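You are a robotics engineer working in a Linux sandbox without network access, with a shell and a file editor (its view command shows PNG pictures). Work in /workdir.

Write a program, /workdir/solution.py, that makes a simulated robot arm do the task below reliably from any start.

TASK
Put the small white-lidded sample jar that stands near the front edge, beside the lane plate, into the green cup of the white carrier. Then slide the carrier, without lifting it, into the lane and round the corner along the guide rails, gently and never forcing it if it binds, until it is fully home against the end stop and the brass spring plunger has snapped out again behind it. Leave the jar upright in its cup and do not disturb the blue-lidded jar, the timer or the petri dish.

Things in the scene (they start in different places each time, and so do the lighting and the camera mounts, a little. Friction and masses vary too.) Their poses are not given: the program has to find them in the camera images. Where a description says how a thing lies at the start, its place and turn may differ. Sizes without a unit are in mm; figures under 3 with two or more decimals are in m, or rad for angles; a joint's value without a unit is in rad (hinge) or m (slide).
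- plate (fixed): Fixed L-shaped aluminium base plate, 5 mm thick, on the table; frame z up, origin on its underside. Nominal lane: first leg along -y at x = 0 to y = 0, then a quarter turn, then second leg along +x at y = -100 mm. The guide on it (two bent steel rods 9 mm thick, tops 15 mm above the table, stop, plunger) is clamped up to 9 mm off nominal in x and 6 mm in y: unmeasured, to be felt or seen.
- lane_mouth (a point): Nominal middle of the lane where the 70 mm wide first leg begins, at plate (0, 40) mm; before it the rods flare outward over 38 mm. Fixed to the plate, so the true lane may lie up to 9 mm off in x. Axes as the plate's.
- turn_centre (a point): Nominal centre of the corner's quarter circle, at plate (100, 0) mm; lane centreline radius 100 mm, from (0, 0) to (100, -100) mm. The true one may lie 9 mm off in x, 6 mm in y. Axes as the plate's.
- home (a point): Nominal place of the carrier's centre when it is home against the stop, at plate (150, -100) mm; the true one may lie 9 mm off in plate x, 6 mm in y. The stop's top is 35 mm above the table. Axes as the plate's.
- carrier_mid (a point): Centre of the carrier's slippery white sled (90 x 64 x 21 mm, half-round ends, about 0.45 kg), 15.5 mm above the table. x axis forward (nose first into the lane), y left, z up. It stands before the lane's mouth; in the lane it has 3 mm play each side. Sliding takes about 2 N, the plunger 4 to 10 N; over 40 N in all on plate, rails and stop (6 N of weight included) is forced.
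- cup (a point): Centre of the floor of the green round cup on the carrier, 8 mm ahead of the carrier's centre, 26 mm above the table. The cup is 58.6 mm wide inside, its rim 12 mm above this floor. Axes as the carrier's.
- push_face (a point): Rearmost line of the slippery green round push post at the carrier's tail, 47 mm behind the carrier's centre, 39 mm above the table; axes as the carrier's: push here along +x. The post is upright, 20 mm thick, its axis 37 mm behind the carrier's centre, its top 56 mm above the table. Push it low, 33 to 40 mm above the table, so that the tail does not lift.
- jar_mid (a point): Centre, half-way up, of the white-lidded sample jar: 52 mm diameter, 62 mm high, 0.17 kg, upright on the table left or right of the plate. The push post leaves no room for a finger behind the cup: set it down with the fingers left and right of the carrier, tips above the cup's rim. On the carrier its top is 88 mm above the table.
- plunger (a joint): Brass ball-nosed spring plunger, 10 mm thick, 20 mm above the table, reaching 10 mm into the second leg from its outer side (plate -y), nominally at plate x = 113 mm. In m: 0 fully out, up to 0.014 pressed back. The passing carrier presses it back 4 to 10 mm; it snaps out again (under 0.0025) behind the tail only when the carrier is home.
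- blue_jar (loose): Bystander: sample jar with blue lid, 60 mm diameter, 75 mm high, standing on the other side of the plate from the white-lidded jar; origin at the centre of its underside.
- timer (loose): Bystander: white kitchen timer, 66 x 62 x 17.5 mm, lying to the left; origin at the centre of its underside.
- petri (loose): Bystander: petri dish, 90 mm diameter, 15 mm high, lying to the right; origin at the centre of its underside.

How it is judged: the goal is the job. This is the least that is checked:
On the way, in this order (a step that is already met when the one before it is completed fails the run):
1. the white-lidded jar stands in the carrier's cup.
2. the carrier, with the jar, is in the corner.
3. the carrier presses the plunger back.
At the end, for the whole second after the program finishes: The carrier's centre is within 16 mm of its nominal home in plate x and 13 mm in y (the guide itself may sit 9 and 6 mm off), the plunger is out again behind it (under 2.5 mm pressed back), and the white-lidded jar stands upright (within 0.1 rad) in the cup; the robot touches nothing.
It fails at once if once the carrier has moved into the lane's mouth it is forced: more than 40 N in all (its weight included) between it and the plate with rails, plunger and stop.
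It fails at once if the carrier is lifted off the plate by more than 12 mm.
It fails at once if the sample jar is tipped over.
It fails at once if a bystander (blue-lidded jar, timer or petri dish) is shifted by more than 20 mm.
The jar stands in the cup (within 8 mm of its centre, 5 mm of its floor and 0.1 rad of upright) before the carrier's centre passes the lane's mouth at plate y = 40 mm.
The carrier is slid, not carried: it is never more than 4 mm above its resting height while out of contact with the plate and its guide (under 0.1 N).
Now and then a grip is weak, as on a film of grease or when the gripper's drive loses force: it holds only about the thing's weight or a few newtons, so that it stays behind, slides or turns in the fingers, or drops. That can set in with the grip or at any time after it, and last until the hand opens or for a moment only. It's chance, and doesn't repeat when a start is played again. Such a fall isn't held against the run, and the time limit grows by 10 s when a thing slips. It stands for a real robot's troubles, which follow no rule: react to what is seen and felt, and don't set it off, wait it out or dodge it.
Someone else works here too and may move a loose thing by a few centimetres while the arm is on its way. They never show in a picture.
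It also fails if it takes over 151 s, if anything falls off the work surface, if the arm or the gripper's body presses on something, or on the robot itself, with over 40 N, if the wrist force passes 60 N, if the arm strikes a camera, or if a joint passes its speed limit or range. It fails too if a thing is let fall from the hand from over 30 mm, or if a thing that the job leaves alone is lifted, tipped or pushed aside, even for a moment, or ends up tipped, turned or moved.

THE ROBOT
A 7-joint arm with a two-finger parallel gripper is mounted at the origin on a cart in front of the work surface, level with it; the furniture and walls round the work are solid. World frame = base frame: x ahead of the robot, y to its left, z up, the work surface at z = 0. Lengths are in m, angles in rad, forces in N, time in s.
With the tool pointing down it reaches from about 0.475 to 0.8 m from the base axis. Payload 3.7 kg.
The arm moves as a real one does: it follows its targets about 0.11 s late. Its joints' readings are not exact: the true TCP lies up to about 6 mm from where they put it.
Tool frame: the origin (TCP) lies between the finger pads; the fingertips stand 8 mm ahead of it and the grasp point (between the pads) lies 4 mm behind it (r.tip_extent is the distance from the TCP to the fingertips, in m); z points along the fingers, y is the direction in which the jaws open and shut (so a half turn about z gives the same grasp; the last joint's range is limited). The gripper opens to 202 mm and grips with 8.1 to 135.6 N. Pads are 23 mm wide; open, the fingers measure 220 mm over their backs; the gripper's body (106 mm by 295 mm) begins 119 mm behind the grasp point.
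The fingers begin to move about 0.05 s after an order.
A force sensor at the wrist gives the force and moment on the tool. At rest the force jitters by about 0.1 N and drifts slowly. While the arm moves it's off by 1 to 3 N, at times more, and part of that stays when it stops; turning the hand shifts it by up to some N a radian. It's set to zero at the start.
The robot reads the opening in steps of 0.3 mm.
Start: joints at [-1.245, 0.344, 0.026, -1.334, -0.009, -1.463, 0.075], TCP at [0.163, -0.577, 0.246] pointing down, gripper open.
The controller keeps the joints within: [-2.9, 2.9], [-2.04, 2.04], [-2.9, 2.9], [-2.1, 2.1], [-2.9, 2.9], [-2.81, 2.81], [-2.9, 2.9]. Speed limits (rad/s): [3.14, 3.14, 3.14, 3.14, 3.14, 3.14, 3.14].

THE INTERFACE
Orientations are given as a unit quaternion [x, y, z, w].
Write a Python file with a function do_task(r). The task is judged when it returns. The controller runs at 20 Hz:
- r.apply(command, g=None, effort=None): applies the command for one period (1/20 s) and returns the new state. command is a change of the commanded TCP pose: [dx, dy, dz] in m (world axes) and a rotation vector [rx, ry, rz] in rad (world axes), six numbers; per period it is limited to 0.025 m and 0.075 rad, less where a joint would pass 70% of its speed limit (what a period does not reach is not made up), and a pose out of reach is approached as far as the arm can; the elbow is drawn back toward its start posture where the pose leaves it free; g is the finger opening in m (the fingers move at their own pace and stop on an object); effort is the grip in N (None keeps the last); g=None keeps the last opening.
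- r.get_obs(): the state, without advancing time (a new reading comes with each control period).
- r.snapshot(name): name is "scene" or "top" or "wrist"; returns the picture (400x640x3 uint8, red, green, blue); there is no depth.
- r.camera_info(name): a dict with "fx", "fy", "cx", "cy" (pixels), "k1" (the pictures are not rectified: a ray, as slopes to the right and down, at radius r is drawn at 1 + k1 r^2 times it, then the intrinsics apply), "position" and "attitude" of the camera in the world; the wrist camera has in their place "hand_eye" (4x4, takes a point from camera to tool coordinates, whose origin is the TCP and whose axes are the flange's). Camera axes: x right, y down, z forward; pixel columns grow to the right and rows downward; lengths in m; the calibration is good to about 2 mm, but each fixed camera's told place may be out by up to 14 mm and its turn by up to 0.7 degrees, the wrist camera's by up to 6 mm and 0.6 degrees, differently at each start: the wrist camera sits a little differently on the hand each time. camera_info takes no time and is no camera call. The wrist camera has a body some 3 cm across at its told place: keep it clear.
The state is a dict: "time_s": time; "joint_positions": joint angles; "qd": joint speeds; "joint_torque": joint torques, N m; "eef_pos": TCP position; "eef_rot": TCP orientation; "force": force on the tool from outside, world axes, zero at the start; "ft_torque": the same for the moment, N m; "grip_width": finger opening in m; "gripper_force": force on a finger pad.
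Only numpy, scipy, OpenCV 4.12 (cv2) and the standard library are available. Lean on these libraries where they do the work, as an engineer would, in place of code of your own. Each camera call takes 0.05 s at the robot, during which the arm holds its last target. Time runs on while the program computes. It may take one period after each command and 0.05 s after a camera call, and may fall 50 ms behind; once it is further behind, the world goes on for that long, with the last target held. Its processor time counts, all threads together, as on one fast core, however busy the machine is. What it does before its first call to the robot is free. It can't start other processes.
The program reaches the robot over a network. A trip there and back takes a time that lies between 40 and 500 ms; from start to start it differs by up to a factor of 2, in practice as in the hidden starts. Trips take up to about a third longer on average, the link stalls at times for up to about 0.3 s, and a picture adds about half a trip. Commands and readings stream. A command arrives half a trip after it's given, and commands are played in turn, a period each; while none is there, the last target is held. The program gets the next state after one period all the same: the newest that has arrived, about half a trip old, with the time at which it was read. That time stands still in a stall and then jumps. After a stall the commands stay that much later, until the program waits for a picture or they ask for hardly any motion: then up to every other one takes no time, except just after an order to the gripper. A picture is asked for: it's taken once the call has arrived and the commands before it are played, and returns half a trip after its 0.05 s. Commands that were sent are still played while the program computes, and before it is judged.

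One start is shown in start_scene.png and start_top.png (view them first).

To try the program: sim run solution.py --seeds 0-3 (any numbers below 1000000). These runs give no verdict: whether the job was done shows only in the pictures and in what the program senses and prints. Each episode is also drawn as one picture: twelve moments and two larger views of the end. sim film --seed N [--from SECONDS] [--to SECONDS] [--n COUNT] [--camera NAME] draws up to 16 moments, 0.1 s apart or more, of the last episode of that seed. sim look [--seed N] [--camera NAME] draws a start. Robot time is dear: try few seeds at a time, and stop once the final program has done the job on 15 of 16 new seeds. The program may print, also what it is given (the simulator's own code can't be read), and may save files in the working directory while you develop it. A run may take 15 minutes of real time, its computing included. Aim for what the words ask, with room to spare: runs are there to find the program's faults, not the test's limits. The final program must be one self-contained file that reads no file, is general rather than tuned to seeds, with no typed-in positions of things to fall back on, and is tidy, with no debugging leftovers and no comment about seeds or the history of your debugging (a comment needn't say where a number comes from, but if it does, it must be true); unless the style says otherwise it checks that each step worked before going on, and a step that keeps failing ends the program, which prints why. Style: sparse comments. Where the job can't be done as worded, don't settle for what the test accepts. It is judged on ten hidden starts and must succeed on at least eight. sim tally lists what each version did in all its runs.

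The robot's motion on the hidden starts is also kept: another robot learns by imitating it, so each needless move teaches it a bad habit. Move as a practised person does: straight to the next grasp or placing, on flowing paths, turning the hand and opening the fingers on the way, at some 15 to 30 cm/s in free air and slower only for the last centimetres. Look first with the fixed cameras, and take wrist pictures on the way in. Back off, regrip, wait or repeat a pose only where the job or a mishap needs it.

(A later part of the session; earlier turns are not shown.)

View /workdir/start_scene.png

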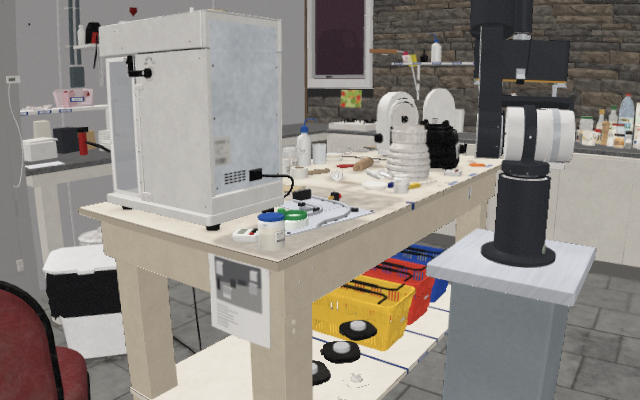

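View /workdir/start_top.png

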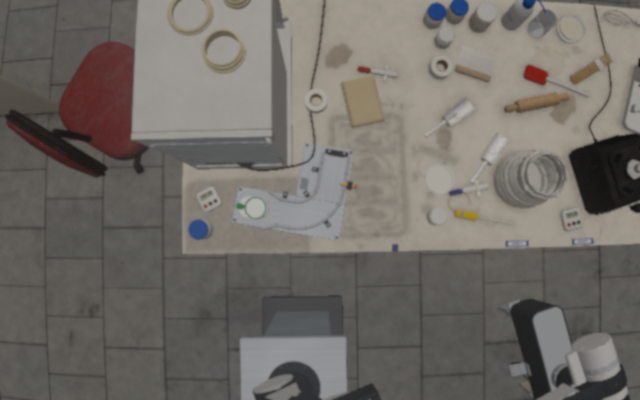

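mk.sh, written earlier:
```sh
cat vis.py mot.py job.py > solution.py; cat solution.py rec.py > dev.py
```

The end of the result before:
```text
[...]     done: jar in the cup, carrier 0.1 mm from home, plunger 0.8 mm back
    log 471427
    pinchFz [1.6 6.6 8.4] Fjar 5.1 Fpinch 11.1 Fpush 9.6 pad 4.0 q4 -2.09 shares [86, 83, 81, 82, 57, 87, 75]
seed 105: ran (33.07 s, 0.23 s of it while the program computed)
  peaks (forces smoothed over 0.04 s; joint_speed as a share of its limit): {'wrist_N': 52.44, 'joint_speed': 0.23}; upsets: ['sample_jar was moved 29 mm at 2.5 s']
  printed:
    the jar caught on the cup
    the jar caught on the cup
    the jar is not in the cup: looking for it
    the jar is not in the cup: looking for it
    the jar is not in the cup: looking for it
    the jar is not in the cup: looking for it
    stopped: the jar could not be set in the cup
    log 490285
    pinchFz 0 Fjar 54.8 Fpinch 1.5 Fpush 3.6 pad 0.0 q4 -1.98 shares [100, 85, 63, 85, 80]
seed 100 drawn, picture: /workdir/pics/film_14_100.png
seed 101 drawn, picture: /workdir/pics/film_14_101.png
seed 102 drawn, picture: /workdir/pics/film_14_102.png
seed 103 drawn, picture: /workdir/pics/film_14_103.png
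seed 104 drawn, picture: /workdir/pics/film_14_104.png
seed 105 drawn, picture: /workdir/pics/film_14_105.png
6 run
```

```bash
cd /workdir; python3 show.py 490285 4.5 26 4 | cut -c1-62; cp m.png m2.png; echo; python3 show.py 481456 5 27 4 | cut -c1-62
```

View /workdir/m.png

View /workdir/m2.png

```text
4.53  [ 523.7 -296.1  114.5] [-1.  -0.1 -0.4] 111.9 0.0 q4 -1.
4.73  [ 544.9 -311.9  113.6] [ 2.3 -1.9  1.6] 111.9 0.0 q4 -1.
4.93  [ 549.  -316.1   95.8] [-1.7 -0.9  1. ] 111.9 0.0 q4 -1.
5.13  [ 547.3 -314.9   74.9] [-1.1  1.1 -1.7] 111.9 0.0 q4 -1.
5.33  [ 547.9 -315.1   67. ] [-0.8 -0.6 -0.4] 111.9 0.0 q4 -1.
5.53  [ 548.  -315.2   66.8] [-1.2 -0.9  0.2] 89.3 0.0 q4 -1.7
5.73  [ 548.5 -315.6   67.1] [-0.9  0.7  0.2] 48.5 22.7 q4 -1.
5.93  [ 548.7 -315.6   67.1] [-1.7 -0.   0.6] 48.2 20.0 q4 -1.
6.13  [ 548.9 -315.6   67.1] [-1.5 -0.   1.2] 48.2 20.0 q4 -1.
6.33  [ 548.6 -315.6   67.2] [-1.2 -0.5 -1. ] 48.2 20.0 q4 -1.
6.53  [ 547.1 -314.2   73.1] [-1.4 -1.2 -4.4] 48.2 20.0 q4 -1.
6.73  [ 548.  -306.9   98.3] [-1.4 -1.4  0.8] 48.2 20.0 q4 -1.
6.93  [ 546.6 -279.3  112.2] [-0.7 -2.6 -0.4] 48.2 20.0 q4 -1.
7.13  [ 540.3 -230.3  111.5] [-0.5 -1.6 -1. ] 48.2 20.0 q4 -1.
7.33  [ 534.4 -174.9  111.2] [-0.  -1.1 -2. ] 48.2 20.0 q4 -1.
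7.53  [ 529.1 -119.3  111.3] [-1.2  0.5 -0.8] 48.2 20.0 q4 -1.
7.73  [523.8 -64.1 111.2] [-0.6  0.8 -2.9] 48.2 20.0 q4 -1.93
7.93  [519.4 -19.  111.2] [-0.6  2.  -0.9] 48.2 20.0 q4 -1.96
8.78  [518.6   5.  111.3] [-1.8 -1.4 -1.5] 48.2 20.0 q4 -1.96
8.98  [518.6   5.2 111.3] [-1.9 -1.2 -1.6] 48.2 20.0 q4 -1.96
9.18  [518.7   5.4 111.2] [-2.2 -1.  -1.7] 48.2 20.0 q4 -1.96
9.38  [523.4  -0.  110.8] [ 0.1  1.  -1.2] 48.2 20.0 q4 -1.94
9.58  [534.4 -14.2 105.9] [ 0.1 -1.7 -1.7] 48.2 20.0 q4 -1.92
9.78  [534.8 -17.2  91.7] [-6.5 -5.3 26.8] 48.5 20.5 q4 -1.94
9.98  [537.4 -18.   88. ] [-7.7 -0.9 29. ] 48.8 20.0 q4 -1.94
10.18  [538.4 -18.1  83.8] [-10.4  -0.6  38.5] 49.1 23.9 q4 -1
10.38  [538.6 -18.   83.6] [-7.7 -1.7 29.1] 49.1 24.2 q4 -1.95
10.58  [531.5 -16.1  88.7] [ 0.5 -0.4 -3. ] 49.1 20.9 q4 -1.94
10.78  [518.8 -13.1 108.2] [-0.1 -1.  -1. ] 49.1 21.3 q4 -1.94
11.56  [499.5 -10.4 112.1] [-1.  -0.5 -1.8] 49.1 21.3 q4 -1.98
11.76  [499.6 -10.3 111.9] [-0.8 -0.4 -1.6] 49.1 21.3 q4 -1.98
11.96  [499.7 -10.4 111.8] [-1.  -0.5 -1.7] 49.1 21.3 q4 -1.98
12.16  [507.6 -11.2 111.4] [-2.4  0.6 -3.1] 49.1 21.3 q4 -1.96
12.36  [528.3 -14.4 108.6] [-0.1 -1.4 -1. ] 49.1 21.3 q4 -1.92
12.56  [534.3 -16.1  96.1] [-1.2 -1.  -1.9] 49.1 21.3 q4 -1.92
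12.76  [532.  -16.4  84.8] [-2.1  0.  -1.9] 49.1 21.3 q4 -1.93
12.96  [534.3 -16.7  83.8] [-13.9   1.4  40.1] 49.1 25.3 q4 -1
13.16  [536.5 -17.1  80.6] [-9.2  0.4 29.4] 50.2 20.1 q4 -1.94
13.36  [536.3 -17.   78. ] [-8.2  0.4 30.2] 50.5 20.1 q4 -1.94
13.56  [532.7 -16.1  80.6] [ 0.4  0.1 -4.2] 50.5 20.0 q4 -1.94
13.76  [523.6 -13.3 102.1] [ 1.8 -0.6 -1. ] 50.5 20.0 q4 -1.93
13.96  [504.2  -9.8 111.3] [-1.6  1.  -1.7] 50.5 20.0 q4 -1.96
14.16  [497.7  -9.  111.1] [-0.5 -0.4 -1.2] 50.5 20.0 q4 -1.97
14.36  [498.4 -11.  111.7] [-1.4  1.5 -1.6] 50.5 20.0 q4 -1.97
14.56  [501.9 -28.5 111.9] [-1.5  0.7 -2.6] 50.5 20.0 q4 -1.96
14.76  [509.5 -69.5 111.9] [-0.8  1.8 -1.6] 50.5 20.0 q4 -1.93
14.96  [ 518.5 -124.3  112. ] [-2.5 -1.4 -1.3] 50.5 20.0 q4 -1
15.16  [ 527.4 -179.7  112. ] [-0.6  0.6  0.4] 50.5 20.0 q4 -1
15.36  [ 536.  -235.7  112.1] [-1.2 -1.  -1.2] 50.5 20.0 q4 -1
15.56  [ 543.8 -284.9  112.4] [-0.2 -2.5 -0.6] 50.5 20.0 q4 -1
15.76  [ 547.9 -311.3  112.3] [-1.8 -2.3 -1.3] 50.5 20.0 q4 -1
15.96  [ 548.8 -315.   111.5] [-1.5 -0.1 -2.1] 50.5 20.0 q4 -1
16.16  [ 549.1 -314.9  110. ] [-1.3 -0.1 -0.4] 50.5 20.0 q4 -1
16.36  [ 549.  -315.6   94.4] [-1.9  0.5 -3.3] 50.5 20.0 q4 -1
16.56  [ 547.8 -315.2   80.8] [-1.1  0.7 -2.7] 50.5 20.0 q4 -1
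16.76  [ 549.1 -315.6   76.6] [-1.   0.6 -1.7] 50.5 20.0 q4 -1
16.96  [ 548.9 -315.7   71.6] [-1.1  0.1 -1.3] 50.5 20.0 q4 -1
17.16  [ 548.7 -315.6   67.9] [-1.2 -0.6 -1.9] 50.5 20.0 q4 -1
17.36  [ 548.7 -315.7   67.3] [-0.9 -0.4 -1.8] 50.5 20.0 q4 -1
17.56  [ 548.9 -315.9   67.3] [-0.8 -0.3  0.1] 73.2 0.0 q4 -1.
17.76  [ 548.9 -315.8   67.7] [-1.3  0.1 -0.5] 109.3 0.0 q4 -1
17.96  [ 547.7 -315.1   74.9] [-1.3  0.3 -1.9] 111.9 0.0 q4 -1
18.16  [ 544.4 -312.8  103.2] [-2.4 -0.7  0.7] 111.9 0.0 q4 -1
18.36  [ 530.9 -302.   123.8] [-1.1 -0.6  2.3] 111.9 0.0 q4 -1
19.13  [ 518.6 -293.1  124.3] [-1.  -0.4 -0.3] 111.9 0.0 q4 -1
19.33  [ 518.7 -293.3  124.5] [-0.7 -0.2 -0.2] 111.9 0.0 q4 -1
19.53  [ 519.4 -293.8  125. ] [-2.  -0.  -0.4] 111.9 0.0 q4 -1
19.73  [ 528.9 -302.4  124.4] [-2.   1.8 -0.2] 111.9 0.0 q4 -1
19.93  [ 542.  -314.9  113.2] [-0.3 -0.6 -1.2] 111.9 0.0 q4 -1
20.13  [ 542.1 -314.9   88.9] [-1.  -0.  -1.7] 111.9 0.0 q4 -1
20.33  [ 541.6 -314.4   72.9] [-1.  -1.4 -1.2] 111.9 0.0 q4 -1
20.53  [ 542.3 -314.6   70. ] [-0.9  0.   0. ] 107.3 0.0 q4 -1
20.73  [ 542.7 -314.5   70. ] [-1.1 -0.3 -0.7] 68.9 0.0 q4 -1.
20.93  [ 544.1 -314.    72.2] [-4.6 19.  34. ] 29.3 19.2 q4 -1
21.13  [ 548.8 -308.3   75.6] [-5.1 19.8 44.3] 1.1 24.3 q4 -1.
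21.33  [ 549.  -308.2   75.8] [-4.9 19.2 41.8] 0.6 23.1 q4 -1.
21.53  [ 549.2 -308.2   75.9] [-5.2 18.8 41.7] 0.6 22.9 q4 -1.
21.73  [ 547.9 -310.2   74.6] [-1.4  5.3 10.5] 13.5 6.3 q4 -1.
21.93  [ 543.3 -314.3   71.1] [-0.9 -1.1 -0.4] 54.2 0.0 q4 -1.
22.13  [ 541.3 -314.4   72.5] [-1.1 -1.2 -1.4] 95.9 0.0 q4 -1.
22.33  [ 539.5 -312.7   96.3] [-0.8 -1.6 -0.6] 111.6 0.0 q4 -1
22.53  [ 531.7 -301.2  122.4] [ 0.8 -0.2  2.1] 111.9 0.0 q4 -1
23.31  [ 518.9 -286.3  125.3] [-1.2 -0.4 -0.2] 111.9 0.0 q4 -1
23.51  [ 519.  -286.3  125.4] [-1.1 -0.4 -0.2] 111.9 0.0 q4 -1
23.71  [ 519.5 -286.9  125.8] [-1.9  0.5  0.2] 111.9 0.0 q4 -1
23.91  [ 527.5 -297.2  125. ] [-2.3 -0.2  0.9] 111.9 0.0 q4 -1
24.11  [ 541.8 -313.8  116. ] [-0.6 -2.   0.7] 111.9 0.0 q4 -1
24.31  [ 543.5 -315.8   93.5] [ 0.4 -1.2 -2.1] 111.9 0.0 q4 -1
24.51  [ 542.4 -314.8   75.1] [-0.9 -0.7 -1.1] 111.9 0.0 q4 -1
24.71  [ 543.1 -315.2   70.4] [-0.8 -0.4 -0.2] 111.9 0.0 q4 -1
24.91  [ 543.3 -315.3   70.4] [-1.  -0.1 -0.2] 79.2 0.0 q4 -1.
25.11  [ 543.7 -316.1   71.3] [-7.1  5.  29.9] 38.2 20.6 q4 -1
25.31  [ 545.  -316.9   72.3] [-1.8 -0.7 11.6] 2.6 5.8 q4 -1.7
25.51  [ 545.1 -316.8   72.3] [-2.3 -0.2 11.9] 0.6 6.1 q4 -1.7
25.71  [ 545.1 -316.8   72.3] [-2.7 -0.3 12.8] 0.6 6.4 q4 -1.7
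25.91  [ 545.2 -316.8   72.3] [-1.4  0.2 12.6] 4.9 6.4 q4 -1.7

5.01  [ 495.  -404.1   96.7] [ 0.5 -1.1  0.8] 111.9 0.0 q4 -1.
5.21  [ 502.5 -416.5   80.1] [ 1.3 -0.2  0.6] 111.9 0.0 q4 -1.
5.41  [ 501.1 -416.    59. ] [-0.2  1.7 -0.4] 111.9 0.0 q4 -1.
5.61  [ 501.4 -415.6   46.5] [-0.4  0.8 -1. ] 111.9 0.0 q4 -1.
5.81  [ 501.5 -415.7   45.1] [-0.2  0.5 -0.2] 99.0 0.0 q4 -1.5
6.01  [ 502.  -416.1   45.5] [-0.3  0.7 -0.2] 58.3 0.0 q4 -1.5
6.21  [ 502.2 -416.3   45.5] [-1.   1.   1.8] 50.8 20.0 q4 -1.
6.41  [ 502.3 -416.3   45.5] [-1.6  1.5  2.5] 50.8 20.0 q4 -1.
6.61  [ 502.3 -416.3   45.5] [-1.4  1.3  3.3] 50.8 20.0 q4 -1.
6.81  [ 502.2 -416.2   45.6] [-1.1  0.6  0.4] 50.8 20.0 q4 -1.
7.01  [ 501.1 -414.8   51.3] [ 0.5  0.4 -4.2] 50.8 20.0 q4 -1.
7.21  [ 501.4 -410.4   80.7] [ 0.3 -1.5 -1.7] 50.8 20.0 q4 -1.
7.41  [ 501.1 -390.2  107.3] [ 1.2 -1.3 -1.2] 50.8 20.0 q4 -1.
7.61  [ 495.6 -348.7  112.1] [-0.9 -2.8 -0.9] 50.8 20.0 q4 -1.
7.81  [ 489.8 -293.5  111.4] [ 0.1 -0.7  1.5] 50.8 20.0 q4 -1.
8.01  [ 484.3 -237.4  111.3] [ 0.1  0.6 -0.5] 50.8 20.0 q4 -1.
8.21  [ 478.7 -182.   111.3] [-1.3 -1.5 -0.2] 50.8 20.0 q4 -1.
8.41  [ 473.2 -126.5  111.3] [-1.3  0.4 -0. ] 50.8 20.0 q4 -1.
8.61  [467.8 -71.2 111.3] [-0.5  0.8  0.1] 50.8 20.0 q4 -1.97
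8.81  [463.  -24.1 111.2] [-0.4  3.  -3.4] 50.8 20.0 q4 -1.99
9.89  [462.2   4.2 111.3] [-0.5  0.7 -1.6] 50.8 20.0 q4 -1.99
10.09  [462.2   4.3 111.3] [-0.6  0.4 -1.7] 50.8 20.0 q4 -1.99
10.29  [462.2   4.4 111.3] [-0.5  0.8 -1.7] 50.8 20.0 q4 -1.99
10.49  [465.7   1.9 111.1] [-0.8  1.4 -2.2] 50.8 20.0 q4 -1.98
10.69  [482.  -10.  110.2] [-1.1  0.7 -1.9] 50.8 20.0 q4 -1.95
10.89  [494.6 -20.7 103.4] [ 0.6 -0.  -1.4] 50.8 20.0 q4 -1.92
11.09  [494.1 -21.5  89.4] [ 0.1  0.2 -2.3] 50.8 20.0 q4 -1.94
11.29  [494.1 -21.3  83. ] [-0.3  0.5 -1.8] 50.8 20.0 q4 -1.95
11.49  [494.5 -21.1  78.3] [ 0.   0.7 -2.2] 50.8 20.0 q4 -1.95
11.69  [494.3 -21.1  73.5] [-0.4  0.6 -2.2] 50.8 20.0 q4 -1.95
11.89  [493.8 -21.1  72.1] [ 0.1  0.4 -1.9] 50.8 20.0 q4 -1.95
12.89  [494.6 -21.1  72.5] [-0.5  0.7 -0.1] 111.9 0.0 q4 -1.95
13.09  [494.5 -21.1  72.4] [-0.3  0.5 -0.2] 111.9 0.0 q4 -1.95
13.29  [494.6 -21.1  72.5] [-0.5  0.7  0.1] 111.9 0.0 q4 -1.95
13.49  [494.6 -21.1  72.6] [-0.6  0.5 -0.4] 111.9 0.0 q4 -1.95
13.69  [493.1 -21.   79.5] [ 0.9 -0.6 -1.9] 111.9 0.0 q4 -1.94
13.89  [485.8 -17.8 105.3] [ 0.4 -0.1 -1.5] 111.9 0.0 q4 -1.92
14.89  [435.4  -3.9 125.2] [-0.3  0.5 -0.4] 111.9 0.0 q4 -2.00
15.09  [435.4  -3.9 125. ] [-0.2  0.4 -0.1] 111.9 0.0 q4 -2.00
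15.29  [435.4  -3.9 125. ] [-0.4  0.6 -0. ] 111.9 0.0 q4 -2.00
15.49  [435.6  -3.9 125. ] [-0.9  0.7  0.2] 111.9 0.0 q4 -2.00
15.69  [442.8  -5.9 127.3] [-2.3  1.3 -0.1] 111.9 0.0 q4 -1.98
15.89  [469.5 -13.  134.9] [-0.6  1.7 -0.5] 111.9 0.0 q4 -1.91
16.09  [493.1 -19.8 134.2] [1.  0.  0.8] 111.9 0.0 q4 -1.86
16.29  [495.1 -21.1 115.9] [ 0.3  0.7 -0.1] 111.9 0.0 q4 -1.88
16.49  [493.7 -21.5  97.3] [-0.3  0.5 -0.3] 111.9 0.0 q4 -1.91
16.69  [494.4 -21.3  91.8] [-0.   0.6 -0.2] 111.9 0.0 q4 -1.91
16.89  [494.5 -21.1  91.7] [-0.7  0.5 -0.3] 79.2 0.0 q4 -1.91
17.09  [494.6 -21.1  91.7] [-0.7  0.4 -0.3] 48.5 20.0 q4 -1.91
17.29  [494.8 -21.1  91.7] [-0.6  0.5 -0.5] 48.5 20.0 q4 -1.91
17.49  [494.8 -21.1  91.8] [-0.8  0.4 -0.7] 48.5 20.0 q4 -1.91
17.69  [494.9 -21.   91.8] [-0.4  0.5 -1.2] 48.5 20.0 q4 -1.91
17.89  [495.2 -21.   93. ] [-0.3  1.1 -3.5] 48.5 20.0 q4 -1.91
18.09  [493.7 -20.6 106.8] [-0.6  1.  -1.1] 48.5 20.0 q4 -1.89
18.29  [484.1 -21.1 112.9] [ 0.7  0.1 -1.5] 48.5 20.0 q4 -1.91
19.29  [458.9 -21.9 112. ] [-0.3  0.7 -1.7] 48.5 20.0 q4 -1.96
19.49  [458.9 -21.9 112. ] [-0.5  0.7 -1.7] 48.5 20.0 q4 -1.96
19.69  [458.9 -21.9 112. ] [-0.5  0.6 -1.8] 48.5 20.0 q4 -1.96
19.89  [463.1 -22.2 111.6] [-1.5 -0.1 -0.8] 48.5 20.0 q4 -1.95
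20.09  [483.  -21.6 110.1] [ 1.5  1.2 -1.9] 48.5 20.0 q4 -1.91
20.29  [495.2 -21.3 100.7] [ 1.3  0.  -2.4] 48.5 20.0 q4 -1.90
20.49  [494.9 -21.7  89.5] [-5.7  1.2 28. ] 48.8 20.4 q4 -1.91
20.69  [496.3 -21.7  85.3] [-4.9  1.2 26.5] 48.8 20.0 q4 -1.92
20.89  [497.6 -21.9  82.9] [-12.8   3.5  59. ] 48.8 32.0 q4 -1
21.09  [498.6 -22.1  78. ] [-1.2  1.6 26.5] 50.5 20.0 q4 -1.93
21.29  [495.9 -21.8  78.5] [ 0.6  0.3 -4.8] 50.5 20.0 q4 -1.93
21.49  [487.  -21.1  96.5] [ 0.6 -0.2 -1.7] 50.5 20.0 q4 -1.92
22.50  [458.7 -22.  111.8] [-0.6  0.8 -1.9] 50.5 20.0 q4 -1.96
22.70  [458.8 -22.  111.9] [-0.4  0.7 -1.7] 50.5 20.0 q4 -1.96
22.90  [458.8 -22.1 111.9] [-0.7  0.8 -1.7] 50.5 20.0 q4 -1.96
23.10  [460.8 -22.1 112. ] [-1.9  1.6 -1.6] 50.5 20.0 q4 -1.96
23.30  [477.7 -22.1 111.2] [-1.2  0.5 -1.7] 50.5 20.0 q4 -1.92
23.50  [495.1 -21.4 104.7] [ 1.4  1.3 -0.8] 50.5 20.0 q4 -1.89
23.70  [494.6 -21.3  90. ] [-1.3  0.4 -3.3] 50.5 20.0 q4 -1.91
23.90  [494.5 -21.2  83.3] [-0.5  0.6 -1.7] 50.5 20.0 q4 -1.92
24.10  [495.  -21.3  78.7] [ 0.1  0.6 -1.7] 50.5 20.0 q4 -1.92
24.30  [496.7 -21.3  76.9] [-6.6  3.8 25.5] 50.5 20.0 q4 -1.93
24.50  [497.1 -21.3  76.1] [-6.8  3.9 26.5] 50.5 20.0 q4 -1.93
24.70  [497.1 -21.3  76.1] [-6.8  3.6 26.5] 50.5 20.0 q4 -1.93
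24.90  [496.7 -21.3  76.2] [-0.7  1.8  1.8] 50.5 20.0 q4 -1.93
25.10  [490.9 -21.4  89.9] [ 0.8  1.1 -2.2] 50.5 20.0 q4 -1.92
25.30  [475.9 -21.6 109.8] [-0.5  0.4  0.6] 50.5 20.0 q4 -1.93
25.50  [457.9 -21.6 111.5] [-1.7  0.2 -1.5] 50.5 20.0 q4 -1.96
25.70  [456.7 -21.6 111.7] [-0.5  0.8 -2.3] 50.5 20.0 q4 -1.96
25.90  [458.4 -29.4 112.3] [-0.   2.2 -1.5] 50.5 20.0 q4 -1.96
26.10  [463.  -59.3 112.3] [-1.4  3.5 -1.8] 50.5 20.0 q4 -1.94
26.30  [ 468.7 -109.8  112.3] [ 1.1  0.8 -0.6] 50.5 20.0 q4 -1
26.50  [ 475.  -165.8  112.4] [ 0.2  2.8 -1.8] 50.5 20.0 q4 -1
26.70  [ 481.2 -221.5  112.4] [-0.2  5.4 -1.9] 50.5 20.0 q4 -1
26.90  [ 486.9 -277.9  112.5] [ 2.   2.4 -3.1] 50.5 20.0 q4 -1
```

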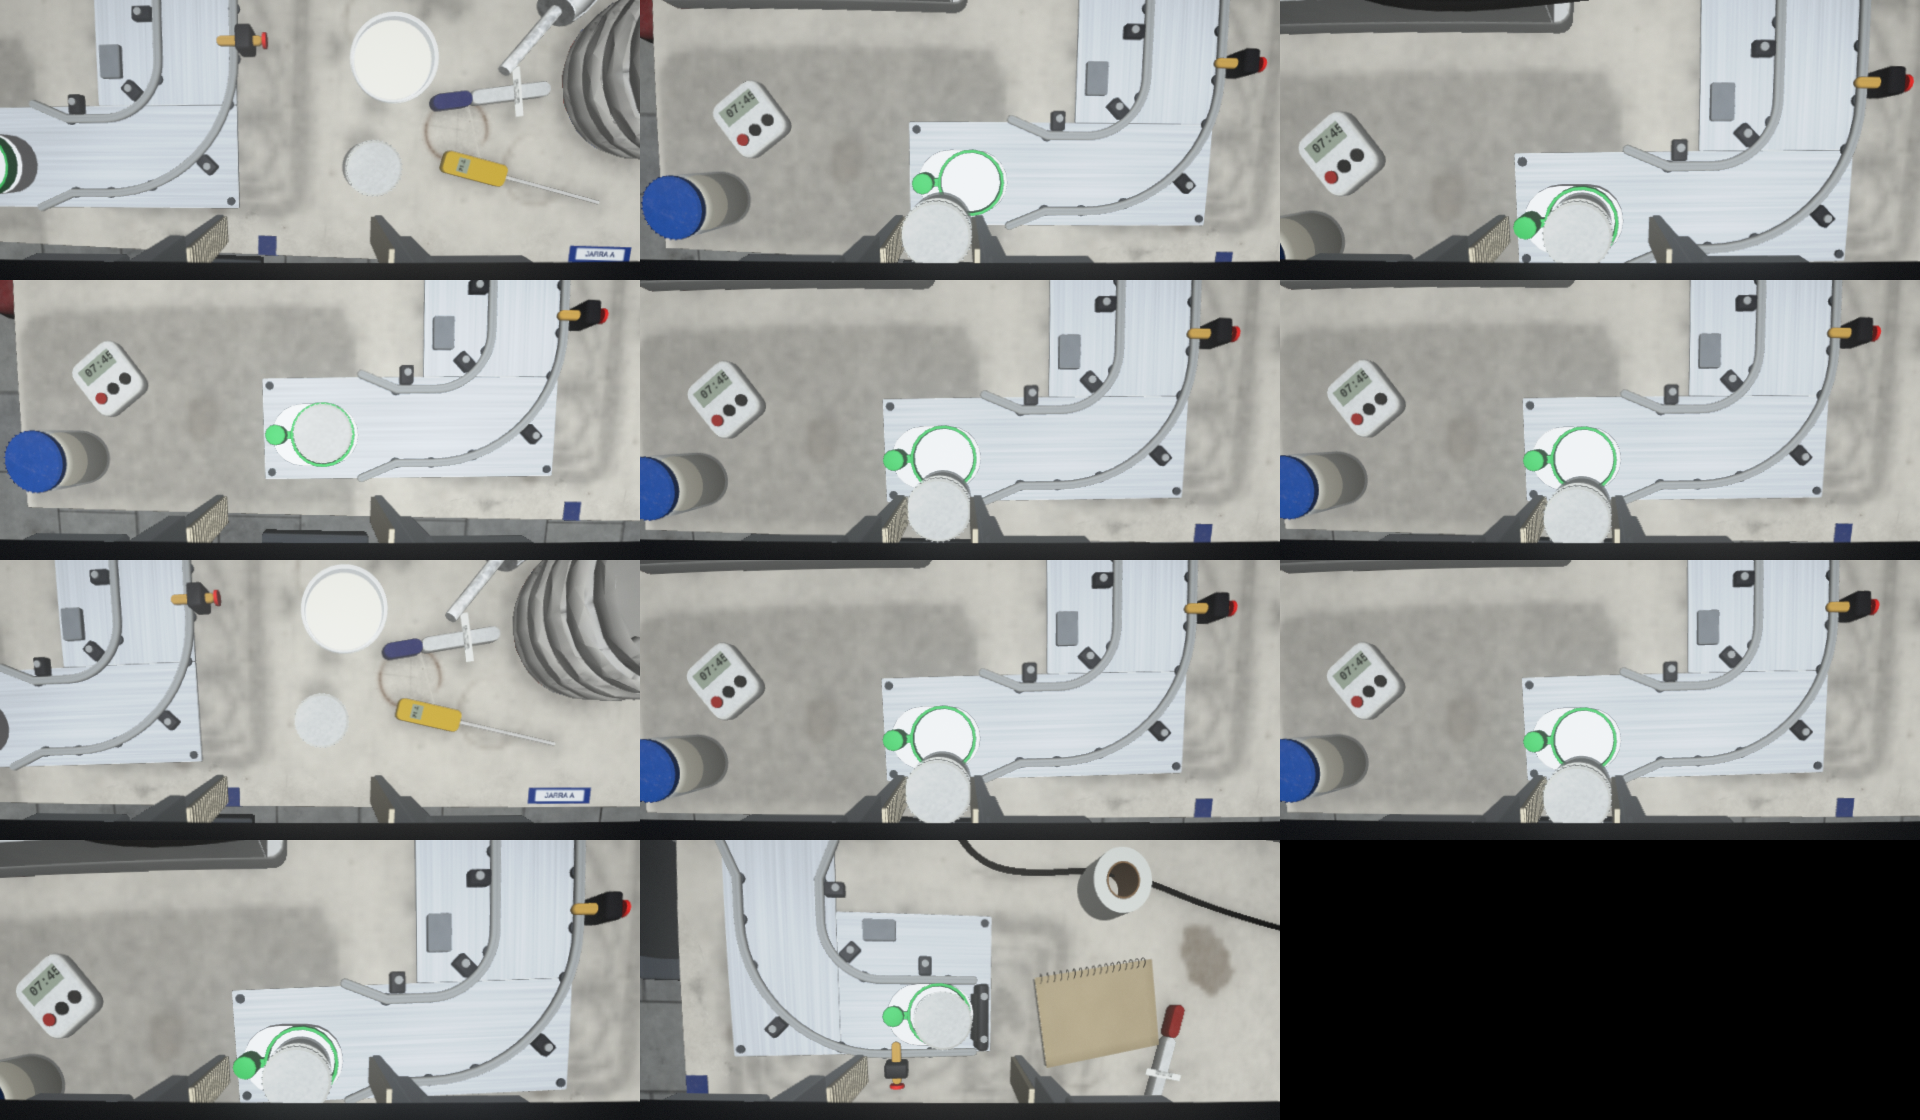

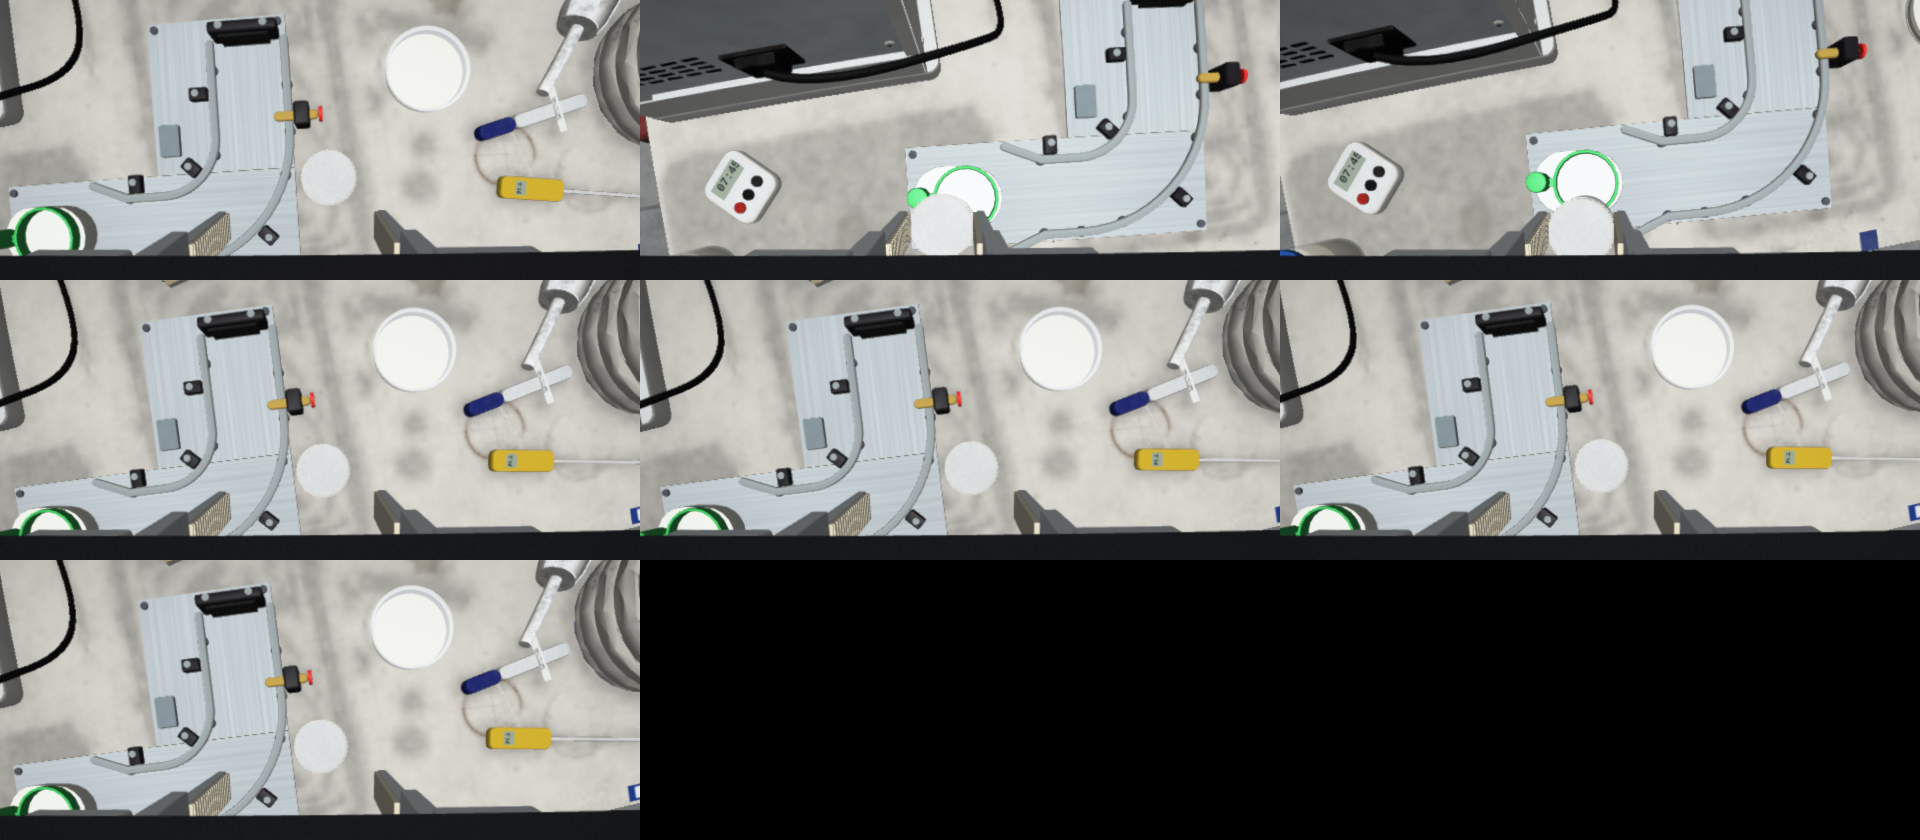

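```bash
cd /workdir; cat > t7.py <<'E'
from lv import *
rows=[]
for k in '490285 481456 468432 473027 507309 471427 488260'.split():
  V,L=views(k); out=[]
  for i,(v,o) in enumerate(V[:3]+V[-1:]):
    p=o['eef_pos']; held=o['grip_width']<.06
    near=p-.046*UP if held else np.r_[v.pos[:2],0 if i==0 or k=='490285' else .026]
    sc,g=lid_scores(v,near,.1,.1,.0015); sc[np.linalg.norm(g-near,axis=2)>(.02 if held else .08)]=0; j=g[peak(sc)]; print(k,i,round(float(sc.max()),2))
    z=v.plan(j+.062*UP,.035,.035,.00027)[0][::-1,::-1,::-1]; z=((z-z[110:150,110:150].mean((0,1)))*3+170).clip(0,255).astype(np.uint8)
    for r in (.023,.0252):
      for q in direction(np.linspace(0,6.28,25))[:,:2]*r/.00027+130: z[int(q[0]+.5),int(q[1]+.5)]=(0,0,255)
    out.append(z)
  rows.append(np.vstack(out))
cv2.imwrite('m.png',np.hstack(rows))
E
python3 t7.py | xargs
```

View /workdir/m.png

```text
490285 0 0.95 490285 1 0.46 490285 2 0.5 490285 3 0.93 481456 0 0.9 481456 1 0.68 481456 2 0.52 481456 3 0.54 468432 0 0.98 468432 1 0.72 468432 2 0.66 468432 3 0.8 473027 0 0.97 473027 1 0.67 473027 2 0.6 473027 3 0.76 507309 0 0.77 507309 1 0.58 507309 2 0.52 507309 3 0.85 471427 0 0.97 471427 1 0.75 471427 2 0.69 471427 3 0.83 488260 0 0.75 488260 1 0.63 488260 2 0.61 488260 3 0.93
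```

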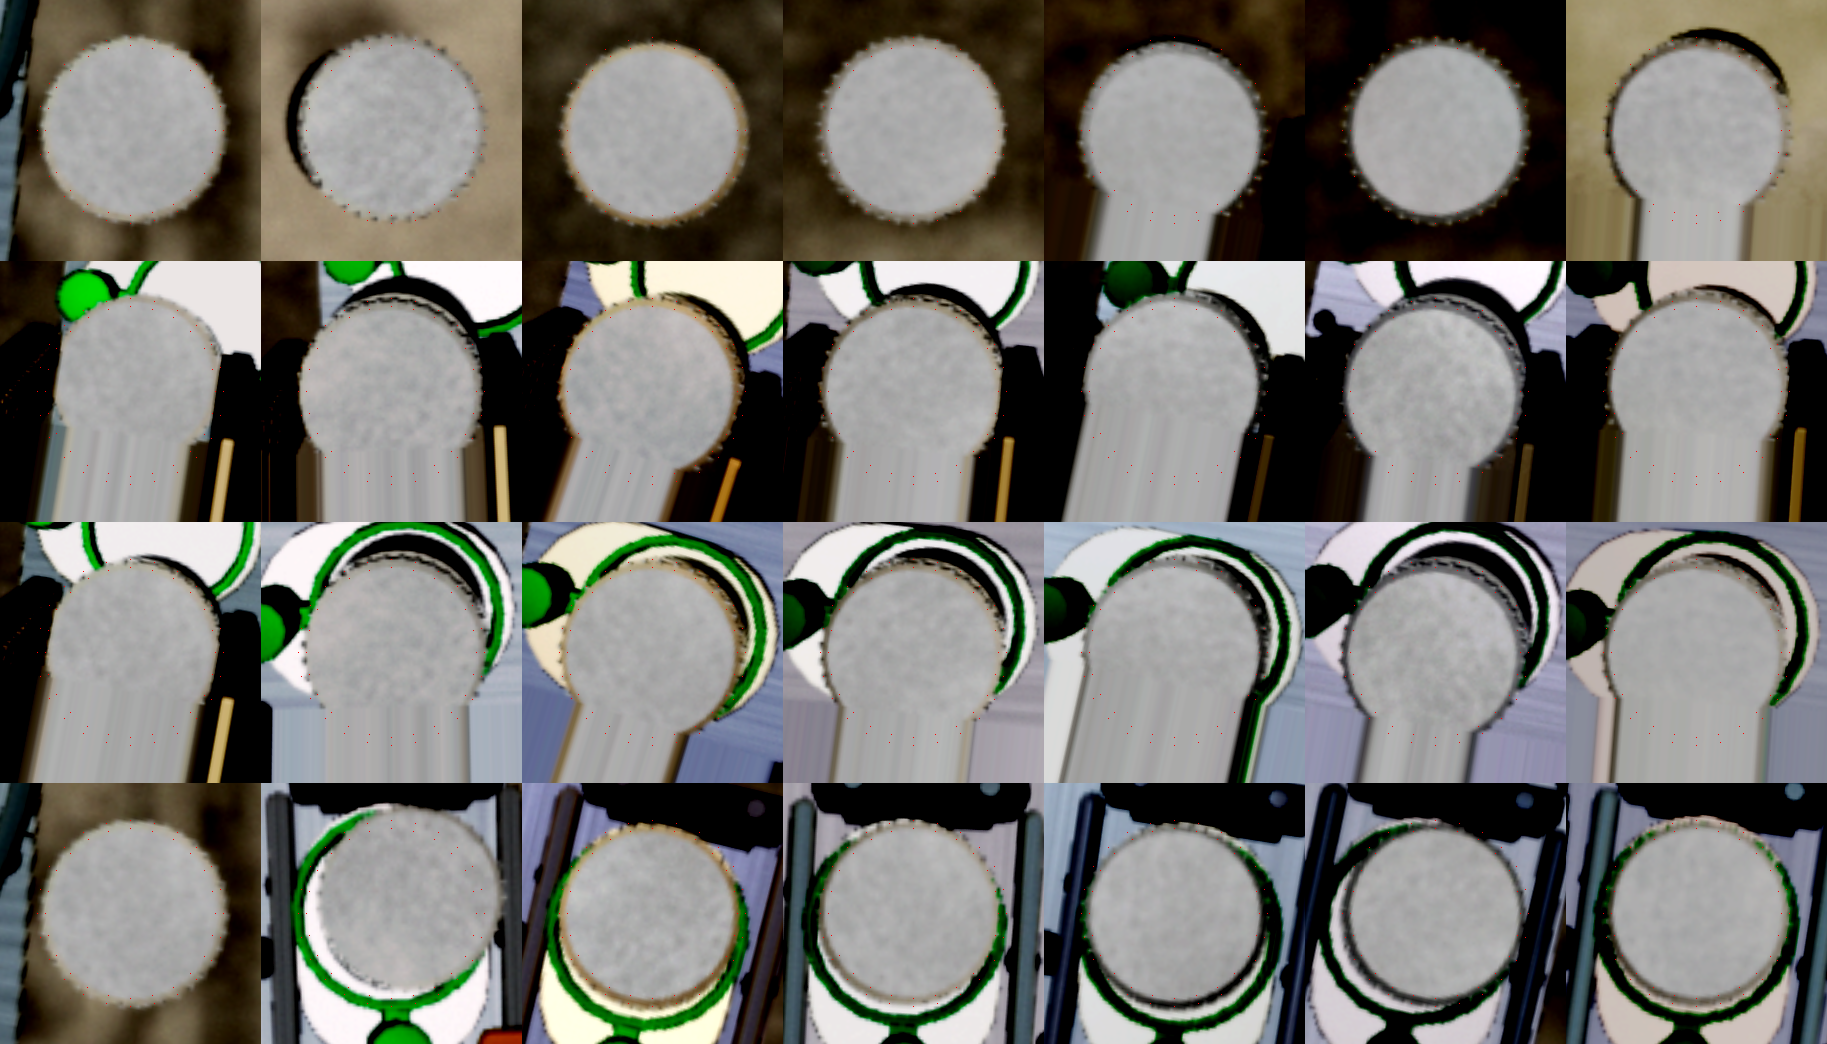

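```bash
cd /workdir; python3 - <<'E'
s=open('vis.py').read()
a=s.index("def fit_jar"); b=s.index("def plunger_depth")
s=s[:a]+'''def fit_lid(view, centre):
    """Circle through the first edge on each spoke from the lid's plain middle.

    Depending on the light, that edge is the inner or the outer one of the lid's bevel."""
    out = direction(np.linspace(0, 2 * np.pi, 90, endpoint=False))
    spokes = centre + out[:, None] * np.arange(0.018, 0.030, 0.0002)[:, None]
    pixels = view.project(spokes)
    slope = np.abs(gaussian_filter1d(view.sample(pixels), 2, axis=1, order=1, mode="nearest")).max(2)
    edge = (slope > 0.8) & (slope >= np.roll(slope, -1, axis=1)) & view.shows(pixels)
    found = edge.any(1)
    rim = spokes[found, edge.argmax(1)[found]]
    if len(rim) < 30:
        return None
    if np.mean(greenness(view.sample(view.project(rim + 0.001 * out[found])[None])) > 0.1) > 0.9:
        return None  # the empty cup
    fit = least_squares(lambda x: 1e3 * (np.linalg.norm(rim[:, :2] - x[:2], axis=1) - x[2]),
                        [*centre[:2], LID_RADIUS], loss="soft_l1", f_scale=0.2, x_scale=0.001, ftol=1e-4,
                        bounds=([-np.inf, -np.inf, LID_RADIUS - 0.001], [np.inf, np.inf, LID_RADIUS + 0.001]))
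    return np.r_[fit.x[:2], centre[2]] if np.sum(np.abs(fit.fun) < 1.2) > max(28, 0.6 * len(rim)) else None


def fit_jar(view, near, within):
    """The foot of the jar, if it stands at the height of `near` and within reach of it."""
    score, grid = lid_scores(view, near, within + 0.03, within + 0.03, max(0.0015, within / 120))
    score[np.linalg.norm(grid - near, axis=2) > within] = 0
    while score.max() > (0.25 if within < 0.03 else 0.5):
        rough = grid[peak(score)]
        lid = fit_lid(view, rough + JAR_HEIGHT * UP)
        if lid is not None:
            return lid - JAR_HEIGHT * UP
        score[np.linalg.norm(grid - rough, axis=2) < 0.01] = 0
    return None


'''+s[b:]
s=s.replace("JAR_WIDTH, JAR_HEIGHT, LID_RADIUS = 0.052, 0.062, 0.023","JAR_WIDTH, JAR_HEIGHT, LID_RADIUS = 0.052, 0.062, 0.0238")
s=s.replace("near` and within reach of it","near` and no further off than `within`")
open('vis.py','w').write(s)
s=open('job.py').read()
s=s.replace("on_table=True","").replace("on_table=False","").replace(", on_table","").replace("flat(view.pos) + CUP_FLOOR / 2 * UP, 0.25, height_known=False","flat(view.pos), 0.25")
s=s.replace("""            self.jar = jar if jar[2] > 0.008 else flat(jar)
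            if np.linalg.norm(flat(self.camera_over(jar) - arm.pos)) < 0.075:
""","""            on_carrier = np.linalg.norm(flat(jar - self.cup)) < 0.045
            self.jar = jar + on_carrier * CUP_FLOOR * UP
            if np.linalg.norm(flat(jar - view.pos)) < (0.015 if on_carrier else 0.075):
""")
a=s.index("    def set_in_cup"); b=s.index("    def load_jar")
s=s[:a]+'''    def jar_in_hand(self, view):
        """The jar's foot from the TCP, allowing for a slip that can be felt or seen."""
        arm = self.arm
        by_lid_only = arm.state["grip_width"] < JAR_WIDTH - 0.0025
        hang = -(GRASP_HEIGHT + 0.012 * by_lid_only) * UP
        foot = fit_jar(view, arm.pos + hang, 0.02)
        across = unit(flat(arm.rot.apply([1, 0, 0])))
        slip = 0 if foot is None else (foot - arm.pos) @ across
        return hang + slip * across if abs(slip) > 0.002 else hang

    def set_in_cup(self):
        """Bring the held jar down in the cup or, if it will not go in, back on the table."""
        hang = self.jar_in_hand(self.measure_lane())
        if self.holds_jar() and not self.lower_onto(flat(self.cup) + CUP_FLOOR * UP, hang):
            print("the jar does not go into the cup: setting it down to grip it afresh")
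            if self.carry_to(self.free_spot + HOVER_HEIGHT * UP):
                self.lower_onto(self.free_spot, hang)

'''+s[b:]
s=s.replace("JAR_EFFORT = 20.0","JAR_EFFORT = 13.0").replace("0.45, 0.41, 0.16","0.45, 0.425, 0.16")
open('job.py','w').write(s)
E
sh mk.sh
cat > t7.py <<'E'
from lv import *
import sys
for k in sys.argv[1:]:
  V,L=views(k); print(k,'q4 min at',min(L,key=lambda l:l[3]['joint_positions'][3])[3]['eef_pos']*1e3)
  for i,(v,o) in enumerate(V):
    p=o['eef_pos']; held=o['grip_width']<.06; f=lambda j,r:None if j is None else ((j-r)*1e3)[:2]
    c=spot_carrier(v,p*[1,1,0],.11,.11); c=c and fit_carrier(v,c); cup=c and c.to_world([.008,0,.026])
    w=fit_jar(v,v.pos*[1,1,0],.25)
    print('  ',i,'held' if held else 'free',f(fit_jar(v,p-.046*UP,.02),p) if held else f(w,0),'| in cup',c and f(fit_jar(v,cup,.02),cup))
E
python3 t7.py 490285 481456 468432 473027 507309 471427 488260 504070; python3 t4.py 2>&1| head -40 | awk '{printf "%s/%s ", $(NF-3),$(NF-2)}'
```

```text
490285 q4 min at [499.5 -10.3 112. ]
   0 free [ 550.  -316.5] | in cup None
   1 held [ 1.6 -0.8] | in cup [3.2 0.1]
   2 held [-1.1 -0.5] | in cup None
   3 free [ 542.  -314.4] | in cup None
   4 free [ 542.8 -315.6] | in cup None
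   5 free [ 543.3 -315.3] | in cup None
   6 free [ 543.2 -315.1] | in cup None
481456 q4 min at [435.4  -3.9 125.2]
   0 free [ 502.3 -416.2] | in cup None
   1 held [-0.1  1. ] | in cup [5.3 1.5]
   2 free None | in cup [1.2 0.7]
   3 free None | in cup None
   4 held [ 4.6 -1.2] | in cup [ 5.7 -3.4]
   5 held [-2.9  0.2] | in cup [ 5.  -3.3]
   6 free [ 498.8 -414.5] | in cup None
   7 held [ 2.  -0.6] | in cup [ 5.5 -3.4]
   8 held [-3.   0.3] | in cup [ 5.1 -3.4]
   9 free None | in cup [-2.5  1.1]
   10 free [ 666.7 -234.5] | in cup [-0.9 -0.8]
468432 q4 min at [449.2  71.  136.5]
   0 free [478.8 255.2] | in cup None
   1 held [ 0.2 -0.3] | in cup [ 0.2 -3.5]
   2 free [559.4  52.2] | in cup [ 0.2 -0.9]
   3 free [ 674.5 -196. ] | in cup [0.1 0.1]
473027 q4 min at [414.7  70.1 136.1]
   0 free [450.8 237.5] | in cup None
   1 held [-0.8 -1.4] | in cup None
   2 free [511.5  75.1] | in cup [ 0.3 -0.3]
   3 free [ 657.7 -140.5] | in cup [-0.2 -0. ]
507309 q4 min at [ 515.4 -123.5   53.6]
   0 free [505.5 202.3] | in cup None
   1 held [-0.5  1.3] | in cup None
   2 free [532.   27.6] | in cup [ 0.  -0.2]
   3 free [ 659.5 -206.6] | in cup [0.2 0.2]
471427 q4 min at [395.6  56.8 130.4]
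   0 free [453.9 151.8] | in cup None
   1 held [ 0.7 -0.2] | in cup [ 5.4 -4.5]
   2 free [528.5  -9. ] | in cup [ 0.1 -0.6]
   3 free [ 643.5 -249.9] | in cup [0.3 0.3]
488260 q4 min at [503.1 -43.4 112.4]
   0 free [ 440.5 -423.7] | in cup None
   1 held [-0.2  0.1] | in cup None
   2 free [554.  105.4] | in cup [-0.6  0.9]
   3 free [ 695.3 -125.5] | in cup [-1.2 -0.3]
504070 q4 min at [464.4  82.9 130.5]
   0 free [482.6 183.2] | in cup None
   1 held [0.1 0.1] | in cup None
   2 free [549.9 -41. ] | in cup [ 0.4 -0.3]
   3 free [ 661.7 -284.8] | in cup [0.3 0.4]
0.95/0.41 0.96/0.35 0.95/0.39 0.94/0.39 0.96/0.41 0.95/0.41 0.96/0.37 0.93/0.40 0.95/0.36 0.85/0.34 0.93/0.39 0.95/0.40 0.95/0.40 0.96/0.37 0.96/0.36 0.95/0.33 0.94/0.43 0.96/0.39 0.96/0.40 0.96/0.41 0.89/0.33 0.95/0.35 0.95/0.38 0.85/0.40 0.82/0.37 0.96/0.42 0.94/0.34 0.85/0.33 0.97/0.41 0.91/0.33 0.95/0.39 0.92/0.33 0.81/0.36 0.96/0.34 0.89/0.36 0.96/0.31 0.95/0.37 0.85/0.34 0.97/0.34 0.82/0.39
```

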